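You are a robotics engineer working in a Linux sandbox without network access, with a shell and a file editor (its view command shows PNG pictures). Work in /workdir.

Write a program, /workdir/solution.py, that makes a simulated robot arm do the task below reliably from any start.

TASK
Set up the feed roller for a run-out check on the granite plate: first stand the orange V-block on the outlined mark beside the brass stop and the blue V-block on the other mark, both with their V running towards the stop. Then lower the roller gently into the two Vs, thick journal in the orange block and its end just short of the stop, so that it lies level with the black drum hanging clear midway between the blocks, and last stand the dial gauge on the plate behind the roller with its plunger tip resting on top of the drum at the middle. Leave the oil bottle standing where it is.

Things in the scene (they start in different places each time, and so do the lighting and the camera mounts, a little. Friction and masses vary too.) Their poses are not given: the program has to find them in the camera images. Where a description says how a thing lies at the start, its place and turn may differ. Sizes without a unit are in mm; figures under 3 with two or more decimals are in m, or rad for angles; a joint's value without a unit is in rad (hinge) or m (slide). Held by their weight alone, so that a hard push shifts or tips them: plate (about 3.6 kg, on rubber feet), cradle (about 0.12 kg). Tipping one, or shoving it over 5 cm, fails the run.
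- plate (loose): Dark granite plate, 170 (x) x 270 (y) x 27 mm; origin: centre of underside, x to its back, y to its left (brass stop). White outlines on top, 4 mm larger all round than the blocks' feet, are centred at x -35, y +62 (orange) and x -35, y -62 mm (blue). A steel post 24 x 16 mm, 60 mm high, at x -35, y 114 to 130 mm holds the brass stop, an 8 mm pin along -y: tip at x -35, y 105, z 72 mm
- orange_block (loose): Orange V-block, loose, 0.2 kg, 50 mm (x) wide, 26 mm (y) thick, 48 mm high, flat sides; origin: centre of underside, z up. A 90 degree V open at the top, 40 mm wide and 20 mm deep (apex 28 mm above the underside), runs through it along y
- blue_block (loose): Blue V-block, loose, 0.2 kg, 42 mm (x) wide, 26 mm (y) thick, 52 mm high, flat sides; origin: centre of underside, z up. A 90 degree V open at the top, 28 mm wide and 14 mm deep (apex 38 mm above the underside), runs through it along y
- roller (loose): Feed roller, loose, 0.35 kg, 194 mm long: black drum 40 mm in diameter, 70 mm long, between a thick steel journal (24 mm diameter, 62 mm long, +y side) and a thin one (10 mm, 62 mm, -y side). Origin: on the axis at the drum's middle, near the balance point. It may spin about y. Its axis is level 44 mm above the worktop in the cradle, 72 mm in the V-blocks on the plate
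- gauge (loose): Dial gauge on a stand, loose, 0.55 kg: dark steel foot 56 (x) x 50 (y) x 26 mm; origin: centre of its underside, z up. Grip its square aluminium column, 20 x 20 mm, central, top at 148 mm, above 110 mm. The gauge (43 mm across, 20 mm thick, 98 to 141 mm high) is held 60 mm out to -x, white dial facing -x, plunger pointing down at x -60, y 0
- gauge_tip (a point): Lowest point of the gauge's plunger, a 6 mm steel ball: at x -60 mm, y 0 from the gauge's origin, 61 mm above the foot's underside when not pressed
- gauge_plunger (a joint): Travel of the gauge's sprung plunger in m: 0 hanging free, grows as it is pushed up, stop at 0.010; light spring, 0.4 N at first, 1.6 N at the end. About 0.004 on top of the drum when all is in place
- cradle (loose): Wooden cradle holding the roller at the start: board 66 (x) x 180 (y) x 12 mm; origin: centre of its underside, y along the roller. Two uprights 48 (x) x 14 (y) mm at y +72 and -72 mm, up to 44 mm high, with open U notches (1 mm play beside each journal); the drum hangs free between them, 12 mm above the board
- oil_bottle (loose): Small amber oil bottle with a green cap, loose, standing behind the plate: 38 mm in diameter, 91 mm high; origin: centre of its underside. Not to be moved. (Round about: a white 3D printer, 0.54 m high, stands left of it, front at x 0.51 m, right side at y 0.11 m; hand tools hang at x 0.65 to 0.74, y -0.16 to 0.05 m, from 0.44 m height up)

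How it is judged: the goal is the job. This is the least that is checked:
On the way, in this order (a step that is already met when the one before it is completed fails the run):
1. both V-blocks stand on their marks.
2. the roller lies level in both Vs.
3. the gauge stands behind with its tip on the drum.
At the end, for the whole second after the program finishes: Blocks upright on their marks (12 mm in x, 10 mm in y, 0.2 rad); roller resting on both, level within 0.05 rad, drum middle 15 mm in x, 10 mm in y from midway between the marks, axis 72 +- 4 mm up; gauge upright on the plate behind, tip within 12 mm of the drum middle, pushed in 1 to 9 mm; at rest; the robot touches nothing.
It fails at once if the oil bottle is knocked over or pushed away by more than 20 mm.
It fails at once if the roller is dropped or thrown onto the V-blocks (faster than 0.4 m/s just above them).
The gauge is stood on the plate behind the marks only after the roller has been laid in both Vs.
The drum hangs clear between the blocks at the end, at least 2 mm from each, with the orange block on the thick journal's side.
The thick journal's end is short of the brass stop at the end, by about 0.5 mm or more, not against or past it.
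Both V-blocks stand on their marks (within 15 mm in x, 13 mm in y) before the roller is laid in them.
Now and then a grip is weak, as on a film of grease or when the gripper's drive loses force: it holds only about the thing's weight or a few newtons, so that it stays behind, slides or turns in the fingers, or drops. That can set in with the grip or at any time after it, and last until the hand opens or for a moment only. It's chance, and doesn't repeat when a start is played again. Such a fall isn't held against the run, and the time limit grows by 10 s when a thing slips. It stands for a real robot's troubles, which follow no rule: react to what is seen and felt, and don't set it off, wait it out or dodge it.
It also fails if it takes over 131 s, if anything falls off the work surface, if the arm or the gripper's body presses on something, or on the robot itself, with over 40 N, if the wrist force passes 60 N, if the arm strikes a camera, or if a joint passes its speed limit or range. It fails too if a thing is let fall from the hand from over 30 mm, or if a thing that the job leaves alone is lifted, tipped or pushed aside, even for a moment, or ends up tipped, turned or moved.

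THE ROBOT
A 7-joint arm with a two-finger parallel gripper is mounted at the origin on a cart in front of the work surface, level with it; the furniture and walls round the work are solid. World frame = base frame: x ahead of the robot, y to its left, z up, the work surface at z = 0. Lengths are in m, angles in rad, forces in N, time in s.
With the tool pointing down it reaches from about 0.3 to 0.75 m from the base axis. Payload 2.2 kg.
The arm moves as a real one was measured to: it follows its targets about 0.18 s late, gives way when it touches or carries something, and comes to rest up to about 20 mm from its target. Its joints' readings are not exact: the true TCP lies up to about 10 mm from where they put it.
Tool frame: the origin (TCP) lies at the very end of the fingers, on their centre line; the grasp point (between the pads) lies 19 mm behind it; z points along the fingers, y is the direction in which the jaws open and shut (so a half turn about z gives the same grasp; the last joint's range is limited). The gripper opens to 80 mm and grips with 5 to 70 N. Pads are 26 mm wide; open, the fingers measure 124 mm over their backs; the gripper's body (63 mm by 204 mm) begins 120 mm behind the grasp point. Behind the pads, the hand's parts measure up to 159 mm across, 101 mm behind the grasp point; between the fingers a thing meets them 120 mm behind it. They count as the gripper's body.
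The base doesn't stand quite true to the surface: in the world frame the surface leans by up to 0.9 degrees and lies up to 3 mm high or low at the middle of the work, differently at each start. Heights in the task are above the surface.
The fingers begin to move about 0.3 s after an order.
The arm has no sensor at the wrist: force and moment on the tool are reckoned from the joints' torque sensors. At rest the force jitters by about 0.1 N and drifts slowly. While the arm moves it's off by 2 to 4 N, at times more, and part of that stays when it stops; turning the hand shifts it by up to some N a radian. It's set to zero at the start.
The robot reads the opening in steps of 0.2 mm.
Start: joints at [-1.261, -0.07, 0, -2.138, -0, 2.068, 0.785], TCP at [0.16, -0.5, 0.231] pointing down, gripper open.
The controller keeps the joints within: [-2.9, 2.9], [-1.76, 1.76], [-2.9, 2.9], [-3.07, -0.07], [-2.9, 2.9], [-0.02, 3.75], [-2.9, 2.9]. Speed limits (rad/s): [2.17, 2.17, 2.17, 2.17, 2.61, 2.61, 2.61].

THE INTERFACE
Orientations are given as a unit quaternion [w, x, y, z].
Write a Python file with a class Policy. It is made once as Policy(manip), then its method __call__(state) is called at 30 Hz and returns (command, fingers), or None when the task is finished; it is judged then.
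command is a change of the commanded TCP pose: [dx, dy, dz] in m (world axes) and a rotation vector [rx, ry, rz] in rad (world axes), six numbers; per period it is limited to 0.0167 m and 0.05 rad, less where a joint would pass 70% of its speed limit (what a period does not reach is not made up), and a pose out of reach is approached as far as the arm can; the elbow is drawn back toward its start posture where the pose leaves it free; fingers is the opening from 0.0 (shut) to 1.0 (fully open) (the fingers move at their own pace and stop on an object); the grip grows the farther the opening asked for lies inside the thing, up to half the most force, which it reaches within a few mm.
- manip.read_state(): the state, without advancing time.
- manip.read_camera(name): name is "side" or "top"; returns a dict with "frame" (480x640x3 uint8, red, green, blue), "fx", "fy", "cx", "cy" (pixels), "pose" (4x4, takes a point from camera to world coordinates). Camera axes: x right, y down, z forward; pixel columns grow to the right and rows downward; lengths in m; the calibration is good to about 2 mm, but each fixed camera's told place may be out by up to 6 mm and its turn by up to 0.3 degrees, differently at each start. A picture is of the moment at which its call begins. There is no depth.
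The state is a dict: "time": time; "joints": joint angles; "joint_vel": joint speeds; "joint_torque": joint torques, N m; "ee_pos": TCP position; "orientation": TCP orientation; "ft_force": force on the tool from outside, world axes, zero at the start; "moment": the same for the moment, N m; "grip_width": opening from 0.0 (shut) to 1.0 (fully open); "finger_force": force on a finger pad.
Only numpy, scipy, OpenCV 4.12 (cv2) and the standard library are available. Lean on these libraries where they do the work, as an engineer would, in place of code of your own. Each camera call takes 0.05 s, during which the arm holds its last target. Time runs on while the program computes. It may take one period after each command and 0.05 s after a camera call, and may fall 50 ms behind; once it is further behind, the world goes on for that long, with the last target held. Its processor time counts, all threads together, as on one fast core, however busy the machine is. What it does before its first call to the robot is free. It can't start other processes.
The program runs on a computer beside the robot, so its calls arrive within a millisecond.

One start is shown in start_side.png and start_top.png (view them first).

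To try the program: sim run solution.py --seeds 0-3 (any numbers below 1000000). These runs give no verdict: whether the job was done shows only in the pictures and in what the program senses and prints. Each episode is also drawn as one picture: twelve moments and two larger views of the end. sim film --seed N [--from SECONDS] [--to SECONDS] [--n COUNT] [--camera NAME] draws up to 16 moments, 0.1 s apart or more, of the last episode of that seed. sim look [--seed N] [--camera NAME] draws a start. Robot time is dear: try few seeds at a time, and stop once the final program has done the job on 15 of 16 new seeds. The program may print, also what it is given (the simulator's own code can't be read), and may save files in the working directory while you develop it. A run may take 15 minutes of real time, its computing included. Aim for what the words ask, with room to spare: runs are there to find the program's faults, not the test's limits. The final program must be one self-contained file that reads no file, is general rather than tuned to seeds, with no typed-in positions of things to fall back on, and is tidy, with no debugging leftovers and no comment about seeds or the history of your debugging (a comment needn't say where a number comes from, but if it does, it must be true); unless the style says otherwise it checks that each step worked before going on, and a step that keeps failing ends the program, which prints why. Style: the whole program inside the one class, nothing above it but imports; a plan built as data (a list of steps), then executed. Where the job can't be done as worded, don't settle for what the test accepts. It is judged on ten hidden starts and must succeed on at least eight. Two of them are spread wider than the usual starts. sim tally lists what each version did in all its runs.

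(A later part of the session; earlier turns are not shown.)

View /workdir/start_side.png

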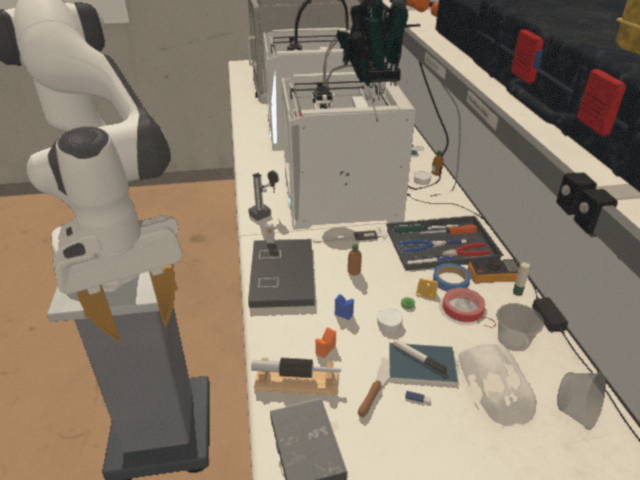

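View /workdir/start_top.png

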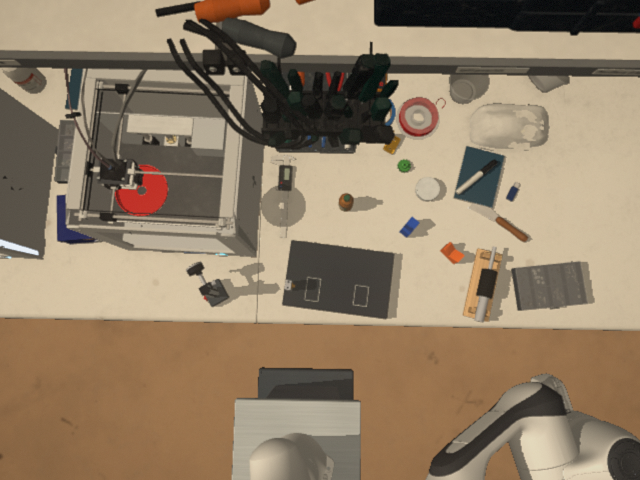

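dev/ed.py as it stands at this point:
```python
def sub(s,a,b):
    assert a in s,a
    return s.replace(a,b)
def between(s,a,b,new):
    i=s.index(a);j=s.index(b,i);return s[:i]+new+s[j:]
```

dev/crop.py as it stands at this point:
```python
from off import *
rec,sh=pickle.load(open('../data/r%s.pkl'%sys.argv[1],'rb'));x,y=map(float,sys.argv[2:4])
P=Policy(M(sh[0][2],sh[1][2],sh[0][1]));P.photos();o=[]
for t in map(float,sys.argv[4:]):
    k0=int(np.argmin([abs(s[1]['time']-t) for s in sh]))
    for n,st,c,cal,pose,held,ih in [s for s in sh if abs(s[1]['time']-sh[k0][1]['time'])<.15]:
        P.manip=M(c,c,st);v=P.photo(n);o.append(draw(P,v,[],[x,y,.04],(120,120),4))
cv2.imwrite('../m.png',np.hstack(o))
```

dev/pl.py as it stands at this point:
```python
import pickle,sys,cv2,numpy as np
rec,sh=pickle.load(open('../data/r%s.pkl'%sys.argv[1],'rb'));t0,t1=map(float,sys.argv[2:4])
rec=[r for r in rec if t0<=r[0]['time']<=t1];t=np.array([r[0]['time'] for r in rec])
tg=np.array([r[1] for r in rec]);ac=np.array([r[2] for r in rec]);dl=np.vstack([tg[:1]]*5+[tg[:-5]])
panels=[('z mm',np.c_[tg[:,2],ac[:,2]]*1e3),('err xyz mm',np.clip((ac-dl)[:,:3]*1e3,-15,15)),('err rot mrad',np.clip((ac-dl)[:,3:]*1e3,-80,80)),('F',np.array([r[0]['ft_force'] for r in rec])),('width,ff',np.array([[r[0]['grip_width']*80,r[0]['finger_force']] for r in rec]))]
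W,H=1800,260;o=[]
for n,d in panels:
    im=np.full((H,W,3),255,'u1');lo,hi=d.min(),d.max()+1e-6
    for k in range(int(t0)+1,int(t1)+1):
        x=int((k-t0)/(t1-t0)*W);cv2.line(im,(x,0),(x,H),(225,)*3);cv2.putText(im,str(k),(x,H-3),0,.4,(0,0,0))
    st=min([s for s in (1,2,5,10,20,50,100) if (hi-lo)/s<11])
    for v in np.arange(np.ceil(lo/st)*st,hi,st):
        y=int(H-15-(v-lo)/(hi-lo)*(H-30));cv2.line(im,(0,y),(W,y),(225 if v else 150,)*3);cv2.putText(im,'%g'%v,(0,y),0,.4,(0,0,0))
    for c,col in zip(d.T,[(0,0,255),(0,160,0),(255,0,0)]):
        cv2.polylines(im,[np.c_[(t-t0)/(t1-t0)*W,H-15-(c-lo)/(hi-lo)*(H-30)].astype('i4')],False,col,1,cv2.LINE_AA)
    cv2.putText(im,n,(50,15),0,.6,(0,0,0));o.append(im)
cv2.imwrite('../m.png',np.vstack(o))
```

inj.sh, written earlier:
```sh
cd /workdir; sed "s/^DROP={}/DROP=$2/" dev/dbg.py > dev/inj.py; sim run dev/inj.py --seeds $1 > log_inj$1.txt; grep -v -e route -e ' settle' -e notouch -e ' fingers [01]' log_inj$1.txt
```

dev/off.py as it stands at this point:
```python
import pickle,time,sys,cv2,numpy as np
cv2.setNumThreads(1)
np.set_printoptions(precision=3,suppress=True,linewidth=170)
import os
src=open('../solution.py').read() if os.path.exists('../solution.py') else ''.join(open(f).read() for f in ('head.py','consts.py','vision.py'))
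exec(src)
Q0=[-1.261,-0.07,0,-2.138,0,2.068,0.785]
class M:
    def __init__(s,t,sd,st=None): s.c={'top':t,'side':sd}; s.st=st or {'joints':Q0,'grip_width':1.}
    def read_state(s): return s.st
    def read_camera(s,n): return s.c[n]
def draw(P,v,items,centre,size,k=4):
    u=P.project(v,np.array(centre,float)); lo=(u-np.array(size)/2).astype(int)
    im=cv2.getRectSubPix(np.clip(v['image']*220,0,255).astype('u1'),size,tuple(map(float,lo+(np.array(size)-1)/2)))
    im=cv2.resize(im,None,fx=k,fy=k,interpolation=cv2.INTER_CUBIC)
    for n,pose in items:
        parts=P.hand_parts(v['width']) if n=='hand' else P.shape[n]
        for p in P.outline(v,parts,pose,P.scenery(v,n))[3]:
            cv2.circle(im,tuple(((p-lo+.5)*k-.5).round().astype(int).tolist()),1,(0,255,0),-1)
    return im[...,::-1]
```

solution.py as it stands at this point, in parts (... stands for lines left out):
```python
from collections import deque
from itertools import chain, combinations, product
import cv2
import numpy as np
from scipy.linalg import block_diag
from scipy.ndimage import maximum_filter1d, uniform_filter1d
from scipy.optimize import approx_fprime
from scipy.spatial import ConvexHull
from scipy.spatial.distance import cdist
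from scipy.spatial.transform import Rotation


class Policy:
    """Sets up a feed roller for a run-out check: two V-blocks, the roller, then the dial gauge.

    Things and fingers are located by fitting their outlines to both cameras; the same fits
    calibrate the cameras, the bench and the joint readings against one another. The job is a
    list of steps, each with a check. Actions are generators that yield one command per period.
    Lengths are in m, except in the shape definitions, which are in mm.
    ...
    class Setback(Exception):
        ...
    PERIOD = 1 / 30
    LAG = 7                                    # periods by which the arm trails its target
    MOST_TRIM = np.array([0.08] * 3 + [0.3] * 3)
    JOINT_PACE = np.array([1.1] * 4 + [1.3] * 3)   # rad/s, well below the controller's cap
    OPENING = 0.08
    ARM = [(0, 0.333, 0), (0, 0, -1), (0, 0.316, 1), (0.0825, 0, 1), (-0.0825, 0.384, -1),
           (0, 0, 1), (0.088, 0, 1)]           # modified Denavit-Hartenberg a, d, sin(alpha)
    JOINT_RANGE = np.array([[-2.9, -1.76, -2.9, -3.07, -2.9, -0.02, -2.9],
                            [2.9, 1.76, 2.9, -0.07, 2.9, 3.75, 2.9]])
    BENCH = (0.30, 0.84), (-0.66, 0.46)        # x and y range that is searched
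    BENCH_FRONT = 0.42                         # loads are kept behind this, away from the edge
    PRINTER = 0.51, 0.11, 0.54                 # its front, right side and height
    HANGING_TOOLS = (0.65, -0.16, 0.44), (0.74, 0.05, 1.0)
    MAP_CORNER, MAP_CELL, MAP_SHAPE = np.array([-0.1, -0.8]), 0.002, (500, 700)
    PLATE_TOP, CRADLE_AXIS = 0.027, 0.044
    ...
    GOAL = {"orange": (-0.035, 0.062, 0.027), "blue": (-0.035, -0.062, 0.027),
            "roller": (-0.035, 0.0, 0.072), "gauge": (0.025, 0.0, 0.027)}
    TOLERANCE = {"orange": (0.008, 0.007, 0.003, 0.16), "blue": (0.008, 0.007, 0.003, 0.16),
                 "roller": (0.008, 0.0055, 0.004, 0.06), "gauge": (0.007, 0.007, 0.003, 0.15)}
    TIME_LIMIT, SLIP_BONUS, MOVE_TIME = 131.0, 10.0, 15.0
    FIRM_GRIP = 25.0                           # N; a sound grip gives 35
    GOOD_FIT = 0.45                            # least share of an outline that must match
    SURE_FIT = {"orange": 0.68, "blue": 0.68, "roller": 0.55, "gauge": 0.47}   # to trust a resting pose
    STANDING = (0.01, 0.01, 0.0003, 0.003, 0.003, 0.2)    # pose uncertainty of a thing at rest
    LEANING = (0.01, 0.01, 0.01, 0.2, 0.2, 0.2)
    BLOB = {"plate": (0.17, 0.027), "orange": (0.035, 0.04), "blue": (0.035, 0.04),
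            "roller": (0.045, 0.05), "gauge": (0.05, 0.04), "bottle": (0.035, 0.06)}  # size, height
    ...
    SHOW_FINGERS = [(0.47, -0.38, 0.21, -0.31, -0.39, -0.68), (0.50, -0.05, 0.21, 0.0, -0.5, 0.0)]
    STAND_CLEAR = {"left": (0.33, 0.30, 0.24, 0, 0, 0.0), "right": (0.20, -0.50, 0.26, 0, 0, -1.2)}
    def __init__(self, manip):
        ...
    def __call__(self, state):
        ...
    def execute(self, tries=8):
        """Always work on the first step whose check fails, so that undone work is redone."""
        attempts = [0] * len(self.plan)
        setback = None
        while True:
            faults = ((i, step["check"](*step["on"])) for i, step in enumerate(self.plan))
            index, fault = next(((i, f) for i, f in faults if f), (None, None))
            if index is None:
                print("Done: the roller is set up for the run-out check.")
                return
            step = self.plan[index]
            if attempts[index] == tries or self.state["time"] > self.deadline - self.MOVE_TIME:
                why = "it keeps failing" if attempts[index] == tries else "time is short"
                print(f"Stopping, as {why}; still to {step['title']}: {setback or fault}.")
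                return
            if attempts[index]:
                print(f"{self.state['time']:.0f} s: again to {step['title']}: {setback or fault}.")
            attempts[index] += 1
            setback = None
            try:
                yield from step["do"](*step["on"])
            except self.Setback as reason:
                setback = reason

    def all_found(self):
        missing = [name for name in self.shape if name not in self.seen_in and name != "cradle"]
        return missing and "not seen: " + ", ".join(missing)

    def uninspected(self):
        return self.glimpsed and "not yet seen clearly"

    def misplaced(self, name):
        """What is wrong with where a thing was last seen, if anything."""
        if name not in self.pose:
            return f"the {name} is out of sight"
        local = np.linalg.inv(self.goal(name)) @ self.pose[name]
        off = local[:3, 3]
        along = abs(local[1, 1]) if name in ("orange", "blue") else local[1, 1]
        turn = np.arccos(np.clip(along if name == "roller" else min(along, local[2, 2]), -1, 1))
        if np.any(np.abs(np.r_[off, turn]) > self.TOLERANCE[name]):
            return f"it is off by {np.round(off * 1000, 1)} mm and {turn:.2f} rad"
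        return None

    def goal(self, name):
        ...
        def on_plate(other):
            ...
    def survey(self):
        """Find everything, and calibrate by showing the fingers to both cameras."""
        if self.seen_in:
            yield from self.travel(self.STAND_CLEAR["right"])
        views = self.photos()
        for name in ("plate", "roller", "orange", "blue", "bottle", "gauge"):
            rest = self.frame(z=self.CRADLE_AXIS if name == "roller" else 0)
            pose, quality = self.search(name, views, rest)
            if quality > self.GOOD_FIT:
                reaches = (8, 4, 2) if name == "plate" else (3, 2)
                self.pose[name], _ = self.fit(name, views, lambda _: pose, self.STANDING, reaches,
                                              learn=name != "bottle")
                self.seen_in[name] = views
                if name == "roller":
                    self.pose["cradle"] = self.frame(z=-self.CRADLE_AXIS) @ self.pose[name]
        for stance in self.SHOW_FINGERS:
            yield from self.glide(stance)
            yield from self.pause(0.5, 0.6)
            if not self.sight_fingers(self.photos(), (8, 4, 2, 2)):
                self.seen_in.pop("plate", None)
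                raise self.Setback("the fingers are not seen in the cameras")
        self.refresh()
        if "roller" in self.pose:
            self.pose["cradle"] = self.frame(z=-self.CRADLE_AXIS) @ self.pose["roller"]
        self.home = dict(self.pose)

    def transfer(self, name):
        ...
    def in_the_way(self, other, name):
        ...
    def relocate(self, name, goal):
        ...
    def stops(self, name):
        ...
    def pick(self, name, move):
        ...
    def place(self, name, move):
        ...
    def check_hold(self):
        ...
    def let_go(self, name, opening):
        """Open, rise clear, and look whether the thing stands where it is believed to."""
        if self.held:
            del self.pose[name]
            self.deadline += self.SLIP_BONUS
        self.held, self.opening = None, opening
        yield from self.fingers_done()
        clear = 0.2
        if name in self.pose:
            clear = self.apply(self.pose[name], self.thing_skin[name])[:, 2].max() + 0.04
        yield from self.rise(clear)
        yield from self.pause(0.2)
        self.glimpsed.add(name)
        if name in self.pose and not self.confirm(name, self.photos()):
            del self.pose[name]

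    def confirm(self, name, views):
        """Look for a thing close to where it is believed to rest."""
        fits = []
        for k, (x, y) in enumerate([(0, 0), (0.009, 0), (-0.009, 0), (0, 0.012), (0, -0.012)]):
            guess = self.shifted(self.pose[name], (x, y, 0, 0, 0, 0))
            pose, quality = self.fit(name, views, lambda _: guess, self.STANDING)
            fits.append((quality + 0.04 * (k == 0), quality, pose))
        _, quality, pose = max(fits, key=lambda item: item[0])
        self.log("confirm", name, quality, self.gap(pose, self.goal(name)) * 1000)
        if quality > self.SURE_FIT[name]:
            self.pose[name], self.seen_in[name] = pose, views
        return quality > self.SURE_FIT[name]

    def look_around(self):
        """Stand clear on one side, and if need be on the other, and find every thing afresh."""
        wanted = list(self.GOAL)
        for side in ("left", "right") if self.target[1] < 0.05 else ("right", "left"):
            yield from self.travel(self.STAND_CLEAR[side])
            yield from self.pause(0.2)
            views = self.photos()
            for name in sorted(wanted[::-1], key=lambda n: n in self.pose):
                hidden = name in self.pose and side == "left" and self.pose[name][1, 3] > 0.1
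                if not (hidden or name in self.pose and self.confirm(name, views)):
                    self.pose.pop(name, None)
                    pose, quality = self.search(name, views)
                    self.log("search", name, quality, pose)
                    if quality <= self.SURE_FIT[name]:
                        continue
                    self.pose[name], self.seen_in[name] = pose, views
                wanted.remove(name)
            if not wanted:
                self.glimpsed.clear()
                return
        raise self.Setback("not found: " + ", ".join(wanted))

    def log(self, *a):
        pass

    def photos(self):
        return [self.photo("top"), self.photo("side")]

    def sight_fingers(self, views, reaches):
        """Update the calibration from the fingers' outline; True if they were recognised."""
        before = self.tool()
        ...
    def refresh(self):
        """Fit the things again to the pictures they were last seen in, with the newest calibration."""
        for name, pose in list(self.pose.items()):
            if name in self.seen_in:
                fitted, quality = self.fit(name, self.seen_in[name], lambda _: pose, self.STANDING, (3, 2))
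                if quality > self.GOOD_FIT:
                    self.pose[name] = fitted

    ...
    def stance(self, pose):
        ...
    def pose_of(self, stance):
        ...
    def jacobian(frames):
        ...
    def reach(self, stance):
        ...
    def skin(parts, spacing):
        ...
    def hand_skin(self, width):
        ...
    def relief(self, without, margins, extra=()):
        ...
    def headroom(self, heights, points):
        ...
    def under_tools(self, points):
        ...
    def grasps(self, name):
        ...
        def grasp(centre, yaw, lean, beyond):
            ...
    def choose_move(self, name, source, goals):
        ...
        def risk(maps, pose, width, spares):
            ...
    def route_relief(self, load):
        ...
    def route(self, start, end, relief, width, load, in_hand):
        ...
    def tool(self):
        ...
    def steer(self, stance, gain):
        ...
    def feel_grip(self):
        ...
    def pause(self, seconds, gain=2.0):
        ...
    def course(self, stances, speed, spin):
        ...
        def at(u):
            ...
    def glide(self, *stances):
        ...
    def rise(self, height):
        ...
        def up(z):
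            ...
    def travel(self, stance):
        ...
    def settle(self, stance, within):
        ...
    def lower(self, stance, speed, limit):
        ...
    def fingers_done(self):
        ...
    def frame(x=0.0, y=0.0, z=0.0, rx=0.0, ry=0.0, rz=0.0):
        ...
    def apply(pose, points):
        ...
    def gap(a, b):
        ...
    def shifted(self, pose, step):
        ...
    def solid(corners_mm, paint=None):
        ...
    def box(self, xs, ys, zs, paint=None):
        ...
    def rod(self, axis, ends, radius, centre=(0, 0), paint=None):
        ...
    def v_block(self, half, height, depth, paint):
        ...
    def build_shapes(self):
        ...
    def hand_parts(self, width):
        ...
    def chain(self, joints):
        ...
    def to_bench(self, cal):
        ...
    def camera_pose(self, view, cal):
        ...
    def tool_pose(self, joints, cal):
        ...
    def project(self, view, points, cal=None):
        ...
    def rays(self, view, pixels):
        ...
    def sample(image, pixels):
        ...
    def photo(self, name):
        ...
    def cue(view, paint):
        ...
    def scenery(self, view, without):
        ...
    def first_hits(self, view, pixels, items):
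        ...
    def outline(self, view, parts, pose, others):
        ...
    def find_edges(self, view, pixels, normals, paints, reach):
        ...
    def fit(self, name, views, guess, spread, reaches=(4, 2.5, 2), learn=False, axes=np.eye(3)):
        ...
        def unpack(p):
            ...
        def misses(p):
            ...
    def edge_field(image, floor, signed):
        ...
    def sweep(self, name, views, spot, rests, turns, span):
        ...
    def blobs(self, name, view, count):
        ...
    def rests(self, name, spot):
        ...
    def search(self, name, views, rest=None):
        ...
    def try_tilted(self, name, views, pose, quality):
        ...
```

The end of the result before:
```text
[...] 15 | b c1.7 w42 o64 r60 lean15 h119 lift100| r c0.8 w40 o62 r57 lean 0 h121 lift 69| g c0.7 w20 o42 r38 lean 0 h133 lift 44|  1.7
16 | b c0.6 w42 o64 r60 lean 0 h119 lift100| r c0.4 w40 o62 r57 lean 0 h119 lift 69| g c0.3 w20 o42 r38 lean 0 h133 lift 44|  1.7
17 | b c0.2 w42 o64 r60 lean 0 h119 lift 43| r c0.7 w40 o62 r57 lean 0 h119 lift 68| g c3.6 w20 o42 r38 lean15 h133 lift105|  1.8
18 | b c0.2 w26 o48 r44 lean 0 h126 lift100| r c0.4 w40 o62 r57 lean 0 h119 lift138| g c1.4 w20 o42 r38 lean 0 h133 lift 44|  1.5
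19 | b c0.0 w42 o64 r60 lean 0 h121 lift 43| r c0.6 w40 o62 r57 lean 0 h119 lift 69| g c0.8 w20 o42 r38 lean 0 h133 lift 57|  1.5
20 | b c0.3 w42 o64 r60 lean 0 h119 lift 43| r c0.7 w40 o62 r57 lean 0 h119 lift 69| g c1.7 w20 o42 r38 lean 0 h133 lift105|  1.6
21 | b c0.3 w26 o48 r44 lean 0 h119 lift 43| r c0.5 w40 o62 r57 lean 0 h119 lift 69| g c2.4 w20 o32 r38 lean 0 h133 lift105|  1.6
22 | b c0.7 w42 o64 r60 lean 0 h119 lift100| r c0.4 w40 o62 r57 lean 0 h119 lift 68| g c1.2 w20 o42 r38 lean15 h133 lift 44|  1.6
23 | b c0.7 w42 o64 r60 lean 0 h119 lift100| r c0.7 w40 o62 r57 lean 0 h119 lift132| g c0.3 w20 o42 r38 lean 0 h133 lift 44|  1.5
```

```bash
cd /workdir/dev; python3 - <<'E'
from ed import *
s=open('consts.py').read()
s=between(s,'''        self.glimpsed.add(name)
''','    def log(','''        self.glimpsed.add(name)
        if name in self.pose:
            views = self.photos()
            self.remember(name, views, *self.nearby(name, views))

    def nearby(self, name, views):
        """Look for a thing close to where it is believed to rest: (pose, share of outline matched)."""
        fits = []
        for k, (x, y) in enumerate([(0, 0), (0.009, 0), (-0.009, 0), (0, 0.012), (0, -0.012)]):
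            guess = self.shifted(self.pose[name], (x, y, 0, 0, 0, 0))
            pose, quality = self.fit(name, views, lambda _: guess, self.STANDING)
            fits.append((quality + 0.04 * (k == 0), pose, quality))
        return max(fits, key=lambda item: item[0])[1:]

    def remember(self, name, views, pose, quality):
        """Keep a sighting if it is good; otherwise the thing counts as lost."""
        self.log("seen", name, quality, None if pose is None else self.gap(pose, self.goal(name)) * 1000)
        self.pose.pop(name, None)
        if quality > self.SURE_FIT[name]:
            self.pose[name], self.seen_in[name] = pose, views

    def look_around(self):
        """Stand clear on one side, and if need be on the other, and find every thing afresh."""
        wanted = list(self.GOAL)[::-1]
        for side in ("left", "right") if self.target[1] < 0.08 else ("right", "left"):
            yield from self.travel(self.STAND_CLEAR[side])
            yield from self.pause(0.2)
            views = self.photos()
            for name in sorted(wanted, key=lambda n: n in self.pose):
                if name in self.pose and side == "left" and self.pose[name][1, 3] > 0.1:
                    if name not in self.glimpsed:
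                        wanted.remove(name)
                    continue
                pose, quality = self.nearby(name, views) if name in self.pose else (None, 0.0)
                if quality < self.SURE_FIT[name] + 0.15:
                    elsewhere = self.search(name, views)
                    self.log("search", name, quality, elsewhere[1], elsewhere[0])
                    if elsewhere[1] > quality + 0.06:
                        pose, quality = elsewhere
                self.remember(name, views, pose, quality)
                if name in self.pose:
                    wanted.remove(name)
            if not wanted:
                self.glimpsed.clear()
                return
        raise self.Setback("not found: " + ", ".join(wanted))

''')
s=sub(s,'''[name for name in self.shape if name not in self.seen_in and name != "cradle"]''','''[name for name in ("plate", *self.GOAL) if name not in self.seen_in]''')
s=sub(s,'''            if quality > self.GOOD_FIT:
                reaches''','''            if quality > (0.3 if name == "bottle" else self.GOOD_FIT):
                reaches''')
s=between(s,"    def misplaced(","    def goal(",'''    def offset(self, name):
        """How far a thing was last seen from its goal: x, y, z and the angle of its turn or tilt."""
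        local = np.linalg.inv(self.goal(name)) @ self.pose[name]
        along = abs(local[1, 1]) if name in ("orange", "blue") else local[1, 1]
        aligned = along if name == "roller" else min(along, local[2, 2])
        return np.r_[local[:3, 3], np.arccos(np.clip(aligned, -1, 1))]

    def describe(self, name):
        offset = self.offset(name)
        return "{} off by {:.1f}, {:.1f}, {:.1f} mm and {:.2f} rad".format(name, *offset[:3] * 1000, offset[3])

    def misplaced(self, name):
        """What is wrong with where a thing was last seen, if anything."""
        if name not in self.pose:
            return f"{name} out of sight"
        return np.any(np.abs(self.offset(name)) > self.TOLERANCE[name]) and self.describe(name)

''')
s=sub(s,'print("Done: the roller is set up for the run-out check.")','print("Done: " + "; ".join(map(self.describe, self.GOAL)) + ".")')
open('consts.py','w').write(s)
E
cat > mk.sh <<'E'
cd /workdir/dev; cat head.py consts.py motion.py vision.py | sed -e :a -e '/^\n*$/{$d;N;ba' -e '}' > full.py
python3 -c "
s=open('full.py').read().replace('    def log(self, *a):\n        pass\n\n','')
open('../solution.py','w').write(''.join(l for l in s.splitlines(True) if 'self.log(' not in l))"
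sed 's/^class Policy:/class Base:/' full.py > dbg.py; cat wrap.py >> dbg.py
E
sed -i "s#^src=.*#src=open('full.py').read()#" off.py
sh mk.sh; sh inj.sh 6 "{'blue':(.06,.3),'gauge':(.1,.3)}"; sh inj.sh 7 "{'roller':(.19,.3)}"
```

```text
seed 6: stopped at 131.01 s: out of time (131.01 s, 11.58 s of it while the program computed)
  peaks (forces smoothed over 0.04 s; joint_speed as a share of its limit): {'wrist_N': 6.42, 'joint_speed': 0.45}
  printed:
    5.9 move orange 0.35 0.05 0.07 0.07 (array([ 0.564, -0.372,  0.012, -0.   , -0.   ,  0.765]), array([ 0.455, -0.004,  0.039, -0.008,  0.001,  1.532]))
    12.2 grip 47.83 35.0
    13.3 hold 0.93 [ 0.135  0.    -0.038 -0.     2.056 -0.   ] 1 False False
    17.6 hold 0.98 [-0.056  0.     2.215  0.     0.608 -0.   ] 1 False False
    20.3 touch 14.52
    22.9 seen orange 0.95 [    1.35    -1.75     0.15    -2.71   -29.27 -3132.55]
    22.9 move blue 0.29 0.03 0.05 0.04 (array([ 0.622, -0.244,  0.012,  0.002, -0.001,  0.3  ]), array([ 0.449, -0.128,  0.04 , -0.011,  0.001, -0.039]))
    29.2 grip 23.73 35.0
    30.3 hold 0.89 [-0.082 -0.    -0.488  0.     0.279 -0.   ] 1 False False
    32.5 INJECT blue [ 0.495 -0.159  0.056 -0.008  0.001  0.036]
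    32.8    FELT 25.04 10.61
    32.8    FELT 27.28 0.0
    32.9    FELT 29.52 0.0
    32.9    FELT 30.64 0.47
    32.9    FELT 31.2 0.1
    33.0 hold 0.88 [  9.78   0.    21.91   0.   -22.14   0.  ] 12 True True
    33.3    FELT 23.73 35.77
    33.6 hold 0.97 [ 0.959 -0.     0.674 -0.     1.239  0.   ] 12 True False
    35.6 hold 0.95 [ 0.25   0.    -0.066 -0.    -1.046  0.   ] 1 False False
    38.6 touch 10.67
    41.1 seen blue 0.98 [  1.08  -6.27  -0.16   1.95   0.11 -35.53]
    41.1 move roller 0.46 0.04 0.06 0.06 (array([ 0.485, -0.465,  0.024, -0.   , -0.   , -0.099]), array([ 0.453, -0.068,  0.053, -0.013,  0.001, -1.611]))
    48.0 grip 36.99 34.9
    49.1 hold 0.66 [ 0.014 -0.     0.645 -0.     4.454 -0.   ] 12 False False
    53.5 hold 0.73 [ 0.377 -0.     1.597  0.     3.817 -0.   ] 1 False False
    56.5 touch 14.55
    59.1 seen roller 0.75 [ 0.371 -0.29  -0.042  1.191 -0.058 -1.694]
    59.1 move gauge 4.23 0.02 0.04 0.04 (array([ 0.445,  0.223,  0.122,  0.406, -0.333,  0.887]), array([ 0.52 , -0.069,  0.15 , -0.033, -0.522, -0.035]))
    65.9 grip 17.75 35.0
    66.9 hold 0.9 [-0.37 -0.   -1.68  0.    7.76  0.  ] 1 False False
    69.6 INJECT gauge [ 0.466  0.014  0.227  0.074 -0.476  0.189]
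    70.0    FELT 19.06 9.21
    70.0    FELT 21.3 0.0
    70.0    FELT 23.54 0.0
    70.1    FELT 24.66 0.0
    70.1    FELT 25.22 0.0
    70.2 hold 0.37 [-16.01  -0.     4.99  -0.    -8.91  -0.  ] 12 True False
    72 s: again to stand the gauge: the gauge slipped out of the fingers.
    74.5 search gauge 0.0 0.33 [[ 0.148 -0.989  0.001  0.338]
     [ 0.989  0.148  0.     0.496]
     [-0.     0.001  1.     0.   ]
     [ 0.     0.     0.     1.   ]]
    74.5 seen gauge 0.33 [-175.24  566.77  -27.21   13.07   10.65 1461.07]
    74.5 seen roller 0.88 [-0.31  -0.844 -0.125  2.01  -0.003  1.533]
    74.5 seen blue 0.99 [  1.52  -5.62  -0.4    4.07  -0.16 -18.33]
    74.5 seen orange 0.88 [   1.75    0.5     0.22    2.24   35.08 3133.95]
    80.3 search gauge 0.0 0.29 [[ 1.    -0.002 -0.     0.567]
     [ 0.002  1.     0.    -0.022]
     [ 0.    -0.     1.     0.   ]
     [ 0.     0.     0.     1.   ]]
    80.3 seen gauge 0.29 [ 54.48  49.57 -27.2   14.51  -0.76  41.5 ]
    80 s: again to stand the gauge: not found: gauge.
    85.7 search gauge 0.0 0.33 [[ 0.148 -0.989  0.001  0.338]
     [ 0.989  0.148  0.     0.496]
     [-0.     0.001  1.     0.   ]
     [ 0.     0.     0.     1.   ]]
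    85.7 seen gauge 0.33 [-174.78  567.72  -27.22   13.06   10.63 1460.98]
    85.7 seen roller 0.88 [-0.666 -1.718 -0.164  2.198 -0.025  2.019]
    85.7 seen blue 0.99 [  1.57  -5.61  -0.45   4.25  -0.7  -19.63]
    85.7 seen orange 0.88 [   1.73    0.49    0.17    1.8    35.18 3128.9 ]
    91.5 search gauge 0.0 0.27 [[-0.955 -0.295 -0.     0.567]
     [ 0.295 -0.955 -0.001 -0.022]
     [ 0.    -0.001  1.     0.   ]
     [ 0.     0.     0.     1.   ]]
    91.5 seen gauge 0.27 [  54.69   49.43  -27.11    4.17   19.6  2881.16]
    92 s: again to stand the gauge: not found: gauge.
    97.0 search gauge 0.0 0.33 [[ 0.148 -0.989  0.001  0.338]
     [ 0.989  0.148  0.     0.497]
     [-0.     0.001  1.     0.   ]
     [ 0.     0.     0.     1.   ]]
    97.0 seen gauge 0.33 [-174.84  568.56  -27.22   13.04   10.61 1461.3 ]
    97.0 seen roller 0.88 [-0.652 -1.652 -0.214  2.273 -0.051  0.506]
    97.0 seen blue 0.99 [  1.56  -5.58  -0.51   4.39  -1.11 -19.64]
    97.0 seen orange 0.88 [   1.78    0.51    0.12    1.06   35.37 3132.49]
    102.8 search gauge 0.0 0.29 [[ 1.    -0.002 -0.     0.567]
     [ 0.002  1.     0.    -0.022]
     [ 0.    -0.     1.     0.   ]
     [ 0.     0.     0.     1.   ]]
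    102.8 seen gauge 0.29 [ 54.3   49.48 -27.2   14.52  -1.    40.67]
    103 s: again to stand the gauge: not found: gauge.
    108.3 search gauge 0.0 0.33 [[ 0.146 -0.989  0.001  0.338]
     [ 0.989  0.146  0.     0.496]
     [-0.     0.001  1.     0.   ]
     [ 0.     0.     0.     1.   ]]
    108.3 seen gauge 0.33 [-174.79  567.91  -27.22   13.04   10.63 1463.48]
    108.3 seen roller 0.86 [-0.728 -1.608 -0.256  2.379 -0.061  1.815]
    108.3 seen blue 0.99 [  1.61  -5.6   -0.55   4.56  -1.57 -19.1 ]
    108.3 seen orange 0.87 [   1.78    0.55    0.07    0.53   35.4  3133.08]
    114.2 search gauge 0.0 0.3 [[-0.959 -0.283 -0.     0.568]
     [ 0.283 -0.959 -0.001 -0.023]
     [-0.    -0.001  1.     0.   ]
     [ 0.     0.     0.     1.   ]]
    114.2 seen gauge 0.3 [  55.58   48.07  -27.11    3.62   19.76 2893.92]
    114 s: again to stand the gauge: not found: gauge.
    119.7 search gauge 0.0 0.33 [[ 0.147 -0.989  0.001  0.338]
     [ 0.989  0.147  0.     0.496]
     [-0.     0.001  1.     0.   ]
     [ 0.     0.     0.     1.   ]]
    119.7 seen gauge 0.33 [-174.8   567.75  -27.22   13.06   10.66 1462.2 ]
    119.7 seen roller 0.86 [-0.715 -1.702 -0.311  2.663 -0.09   1.063]
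    119.7 seen blue 0.99 [  1.57  -5.56  -0.6    4.7   -1.99 -22.38]
    119.7 seen orange 0.88 [   1.84    0.61    0.01    0.12   35.46 3132.71]
    125.5 search gauge 0.0 0.28 [[ 1.    -0.001 -0.     0.567]
     [ 0.001  1.     0.    -0.022]
     [ 0.    -0.     1.     0.   ]
     [ 0.     0.     0.     1.   ]]
    125.5 seen gauge 0.28 [ 54.33  49.44 -27.19  14.57  -0.62  39.77]
    125 s: again to stand the gauge: not found: gauge.
    id 3545856
seed 6 drawn, picture: /workdir/pics/film_36_6.png
1 run
seed 7: ran (108.08 s, 5.58 s of it while the program computed)
  peaks (forces smoothed over 0.04 s; joint_speed as a share of its limit): {'wrist_N': 7.5, 'joint_speed': 0.44}
  printed:
    6.0 move orange 0.23 0.05 0.07 0.07 (array([ 0.595, -0.302,  0.012,  0.002, -0.002,  1.494]), array([ 0.474, -0.05 ,  0.039, -0.004, -0.001,  1.489]))
    13.3 grip 47.83 35.0
    13.3    FELT 48.2 26.05
    13.3    FELT 49.14 9.99
    16.6 seen orange 0.85 [ 121.27 -253.32  -26.66   -6.77    8.08 3123.56]
    17 s: again to stand the orange block: the orange slipped as it was lifted.
    16.6 move orange 0.02 0.05 0.07 0.07 (array([ 0.595, -0.303,  0.012,  0.002, -0.003,  1.471]), array([ 0.474, -0.049,  0.039, -0.007, -0.002,  1.489]))
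    20.8 grip 48.02 34.95
    21.8 hold 0.91 [ 0.06  -0.    -0.635 -0.     1.086 -0.   ] 1 False False
    25.3 hold 0.91 [-0.019 -0.     1.086 -0.     0.333 -0.   ] 1 False False
    28.1 touch 13.11
    30.7 seen orange 0.95 [   -0.38    -3.19     0.08     5.46   -24.63 -3140.84]
    30.7 move blue 0.19 0.04 0.06 0.06 (array([ 0.483, -0.305,  0.012,  0.   , -0.001,  1.916]), array([ 0.464, -0.173,  0.04 , -0.009, -0.002,  1.488]))
    35.5 grip 39.98 35.0
    36.5 hold 0.89 [-0.202  0.     0.239  0.     1.764  0.   ] 1 False False
    39.1 hold 0.96 [-0.025 -0.     1.047  0.     0.051  0.   ] 1 False False
    42.3 touch 12.22
    44.9 seen blue 0.91 [-0.28 -3.81 -0.06  0.82  0.07 -8.17]
    44.9 move roller 0.71 0.04 0.06 0.06 (array([ 0.5  , -0.458,  0.024,  0.   ,  0.002, -0.033]), array([ 0.469, -0.113,  0.053, -0.009, -0.002, -1.652]))
    51.4 grip 35.87 34.99
    52.5 hold 0.7 [ 0.   -0.   -0.9   0.    9.86 -0.  ] 1 False False
    54.9 INJECT roller [ 0.48  -0.298  0.091 -0.006 -0.001 -1.138]
    55.3    FELT 37.18 13.65
    55.3    FELT 39.42 1.02
    55.3    FELT 41.66 0.0
    55.4    FELT 42.78 0.0
    55.4    FELT 43.35 0.0
    55.5 hold 0.25 [   2.58   -0.     16.4    -0.   -576.38    0.  ] 12 True False
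    59 s: again to lay the roller in the Vs: the roller slipped out of the fingers.
    62.7 search roller 0.0 0.78 [[ 0.964 -0.079  0.252  0.438]
     [ 0.126  0.976 -0.175 -0.299]
     [-0.232  0.201  0.952  0.023]
     [ 0.     0.     0.     1.   ]]
    62.7 seen roller 0.78 [ -30.86 -186.29  -49.22  211.18  242.22  183.32]
    62.7 seen blue 0.84 [ 0.06 -1.12 -0.18  1.82 -0.38 26.26]
    62.7 seen orange 0.87 [  -0.08   -1.27    0.1    -6.39   26.39 3140.59]
    63 s: again to lay the roller in the Vs: roller off by -15.9, -188.9, -51.0 mm and 0.27 rad.
    62.7 move roller 1.27 0.04 0.06 0.06 (array([ 0.438, -0.296,  0.01 ,  0.202,  0.016, -1.49 ]), array([ 0.469, -0.112,  0.059, -0.01 , -0.002, -1.652]))
    71.4 grip 35.87 34.94
    72.5 hold 0.76 [ 0.405 -0.    -1.999 -0.     1.265 -0.   ] 1 False False
    75.6 hold 0.67 [-0.048 -0.    -1.576  0.     2.021 -0.   ] 12 False False
    79.1 touch 9.08
    81.7 seen roller 0.8 [ 0.091 -1.268 -0.008  0.756  0.156 -0.752]
    81.7 move gauge 2.57 0.02 0.04 0.04 (array([ 0.409,  0.298,  0.12 ,  0.129, -0.23 ,  0.517]), array([ 0.528, -0.121,  0.147, -0.271,  0.019, -1.654]))
    88.3 grip 17.56 35.0
    89.3 hold 0.9 [-0.093 -0.     0.062  0.     4.735  0.   ] 1 False False
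    96.8 hold 0.65 [-0.189  0.    -0.85   0.     6.639 -0.   ] 12 False False
    99.9 touch 10.67
    102.5 seen gauge 0.83 [-1.3  -2.59 -0.05  0.97  1.47 23.16]
    106.3 seen gauge 0.68 [-0.47 -1.95 -0.08  1.55  2.22 15.21]
    106.3 seen roller 0.9 [-0.432 -2.125 -0.033  1.169  0.311  4.59 ]
    106.3 seen blue 0.93 [ 0.12 -0.8  -0.45  3.81 -1.17 11.49]
    106.3 seen orange 0.93 [    0.44    -1.78     0.03     9.43   -27.23 -3137.17]
    Done: orange off by 0.6, -1.7, 0.0 mm and 0.01 rad; blue off by 0.2, -0.8, -0.5 mm and 0.01 rad; roller off by -0.3, -2.2, -0.1 mm and 0.01 rad; gauge off by -0.1, -0.3, -0.1 mm and 0.02 rad.
    id 3459249
seed 7 drawn, picture: /workdir/pics/film_37_7.png
1 run
```

```bash
cd /workdir/dev; cp ../data/r3545856.pkl ../data/rC.pkl; python3 crop.py C .5 -.04 74.5; python3 pl.py 3459249 17 46; cp ../m.png ../a.png;python3 crop.py C .5 -.04 74.5
```

View /workdir/m.png

View /workdir/a.png

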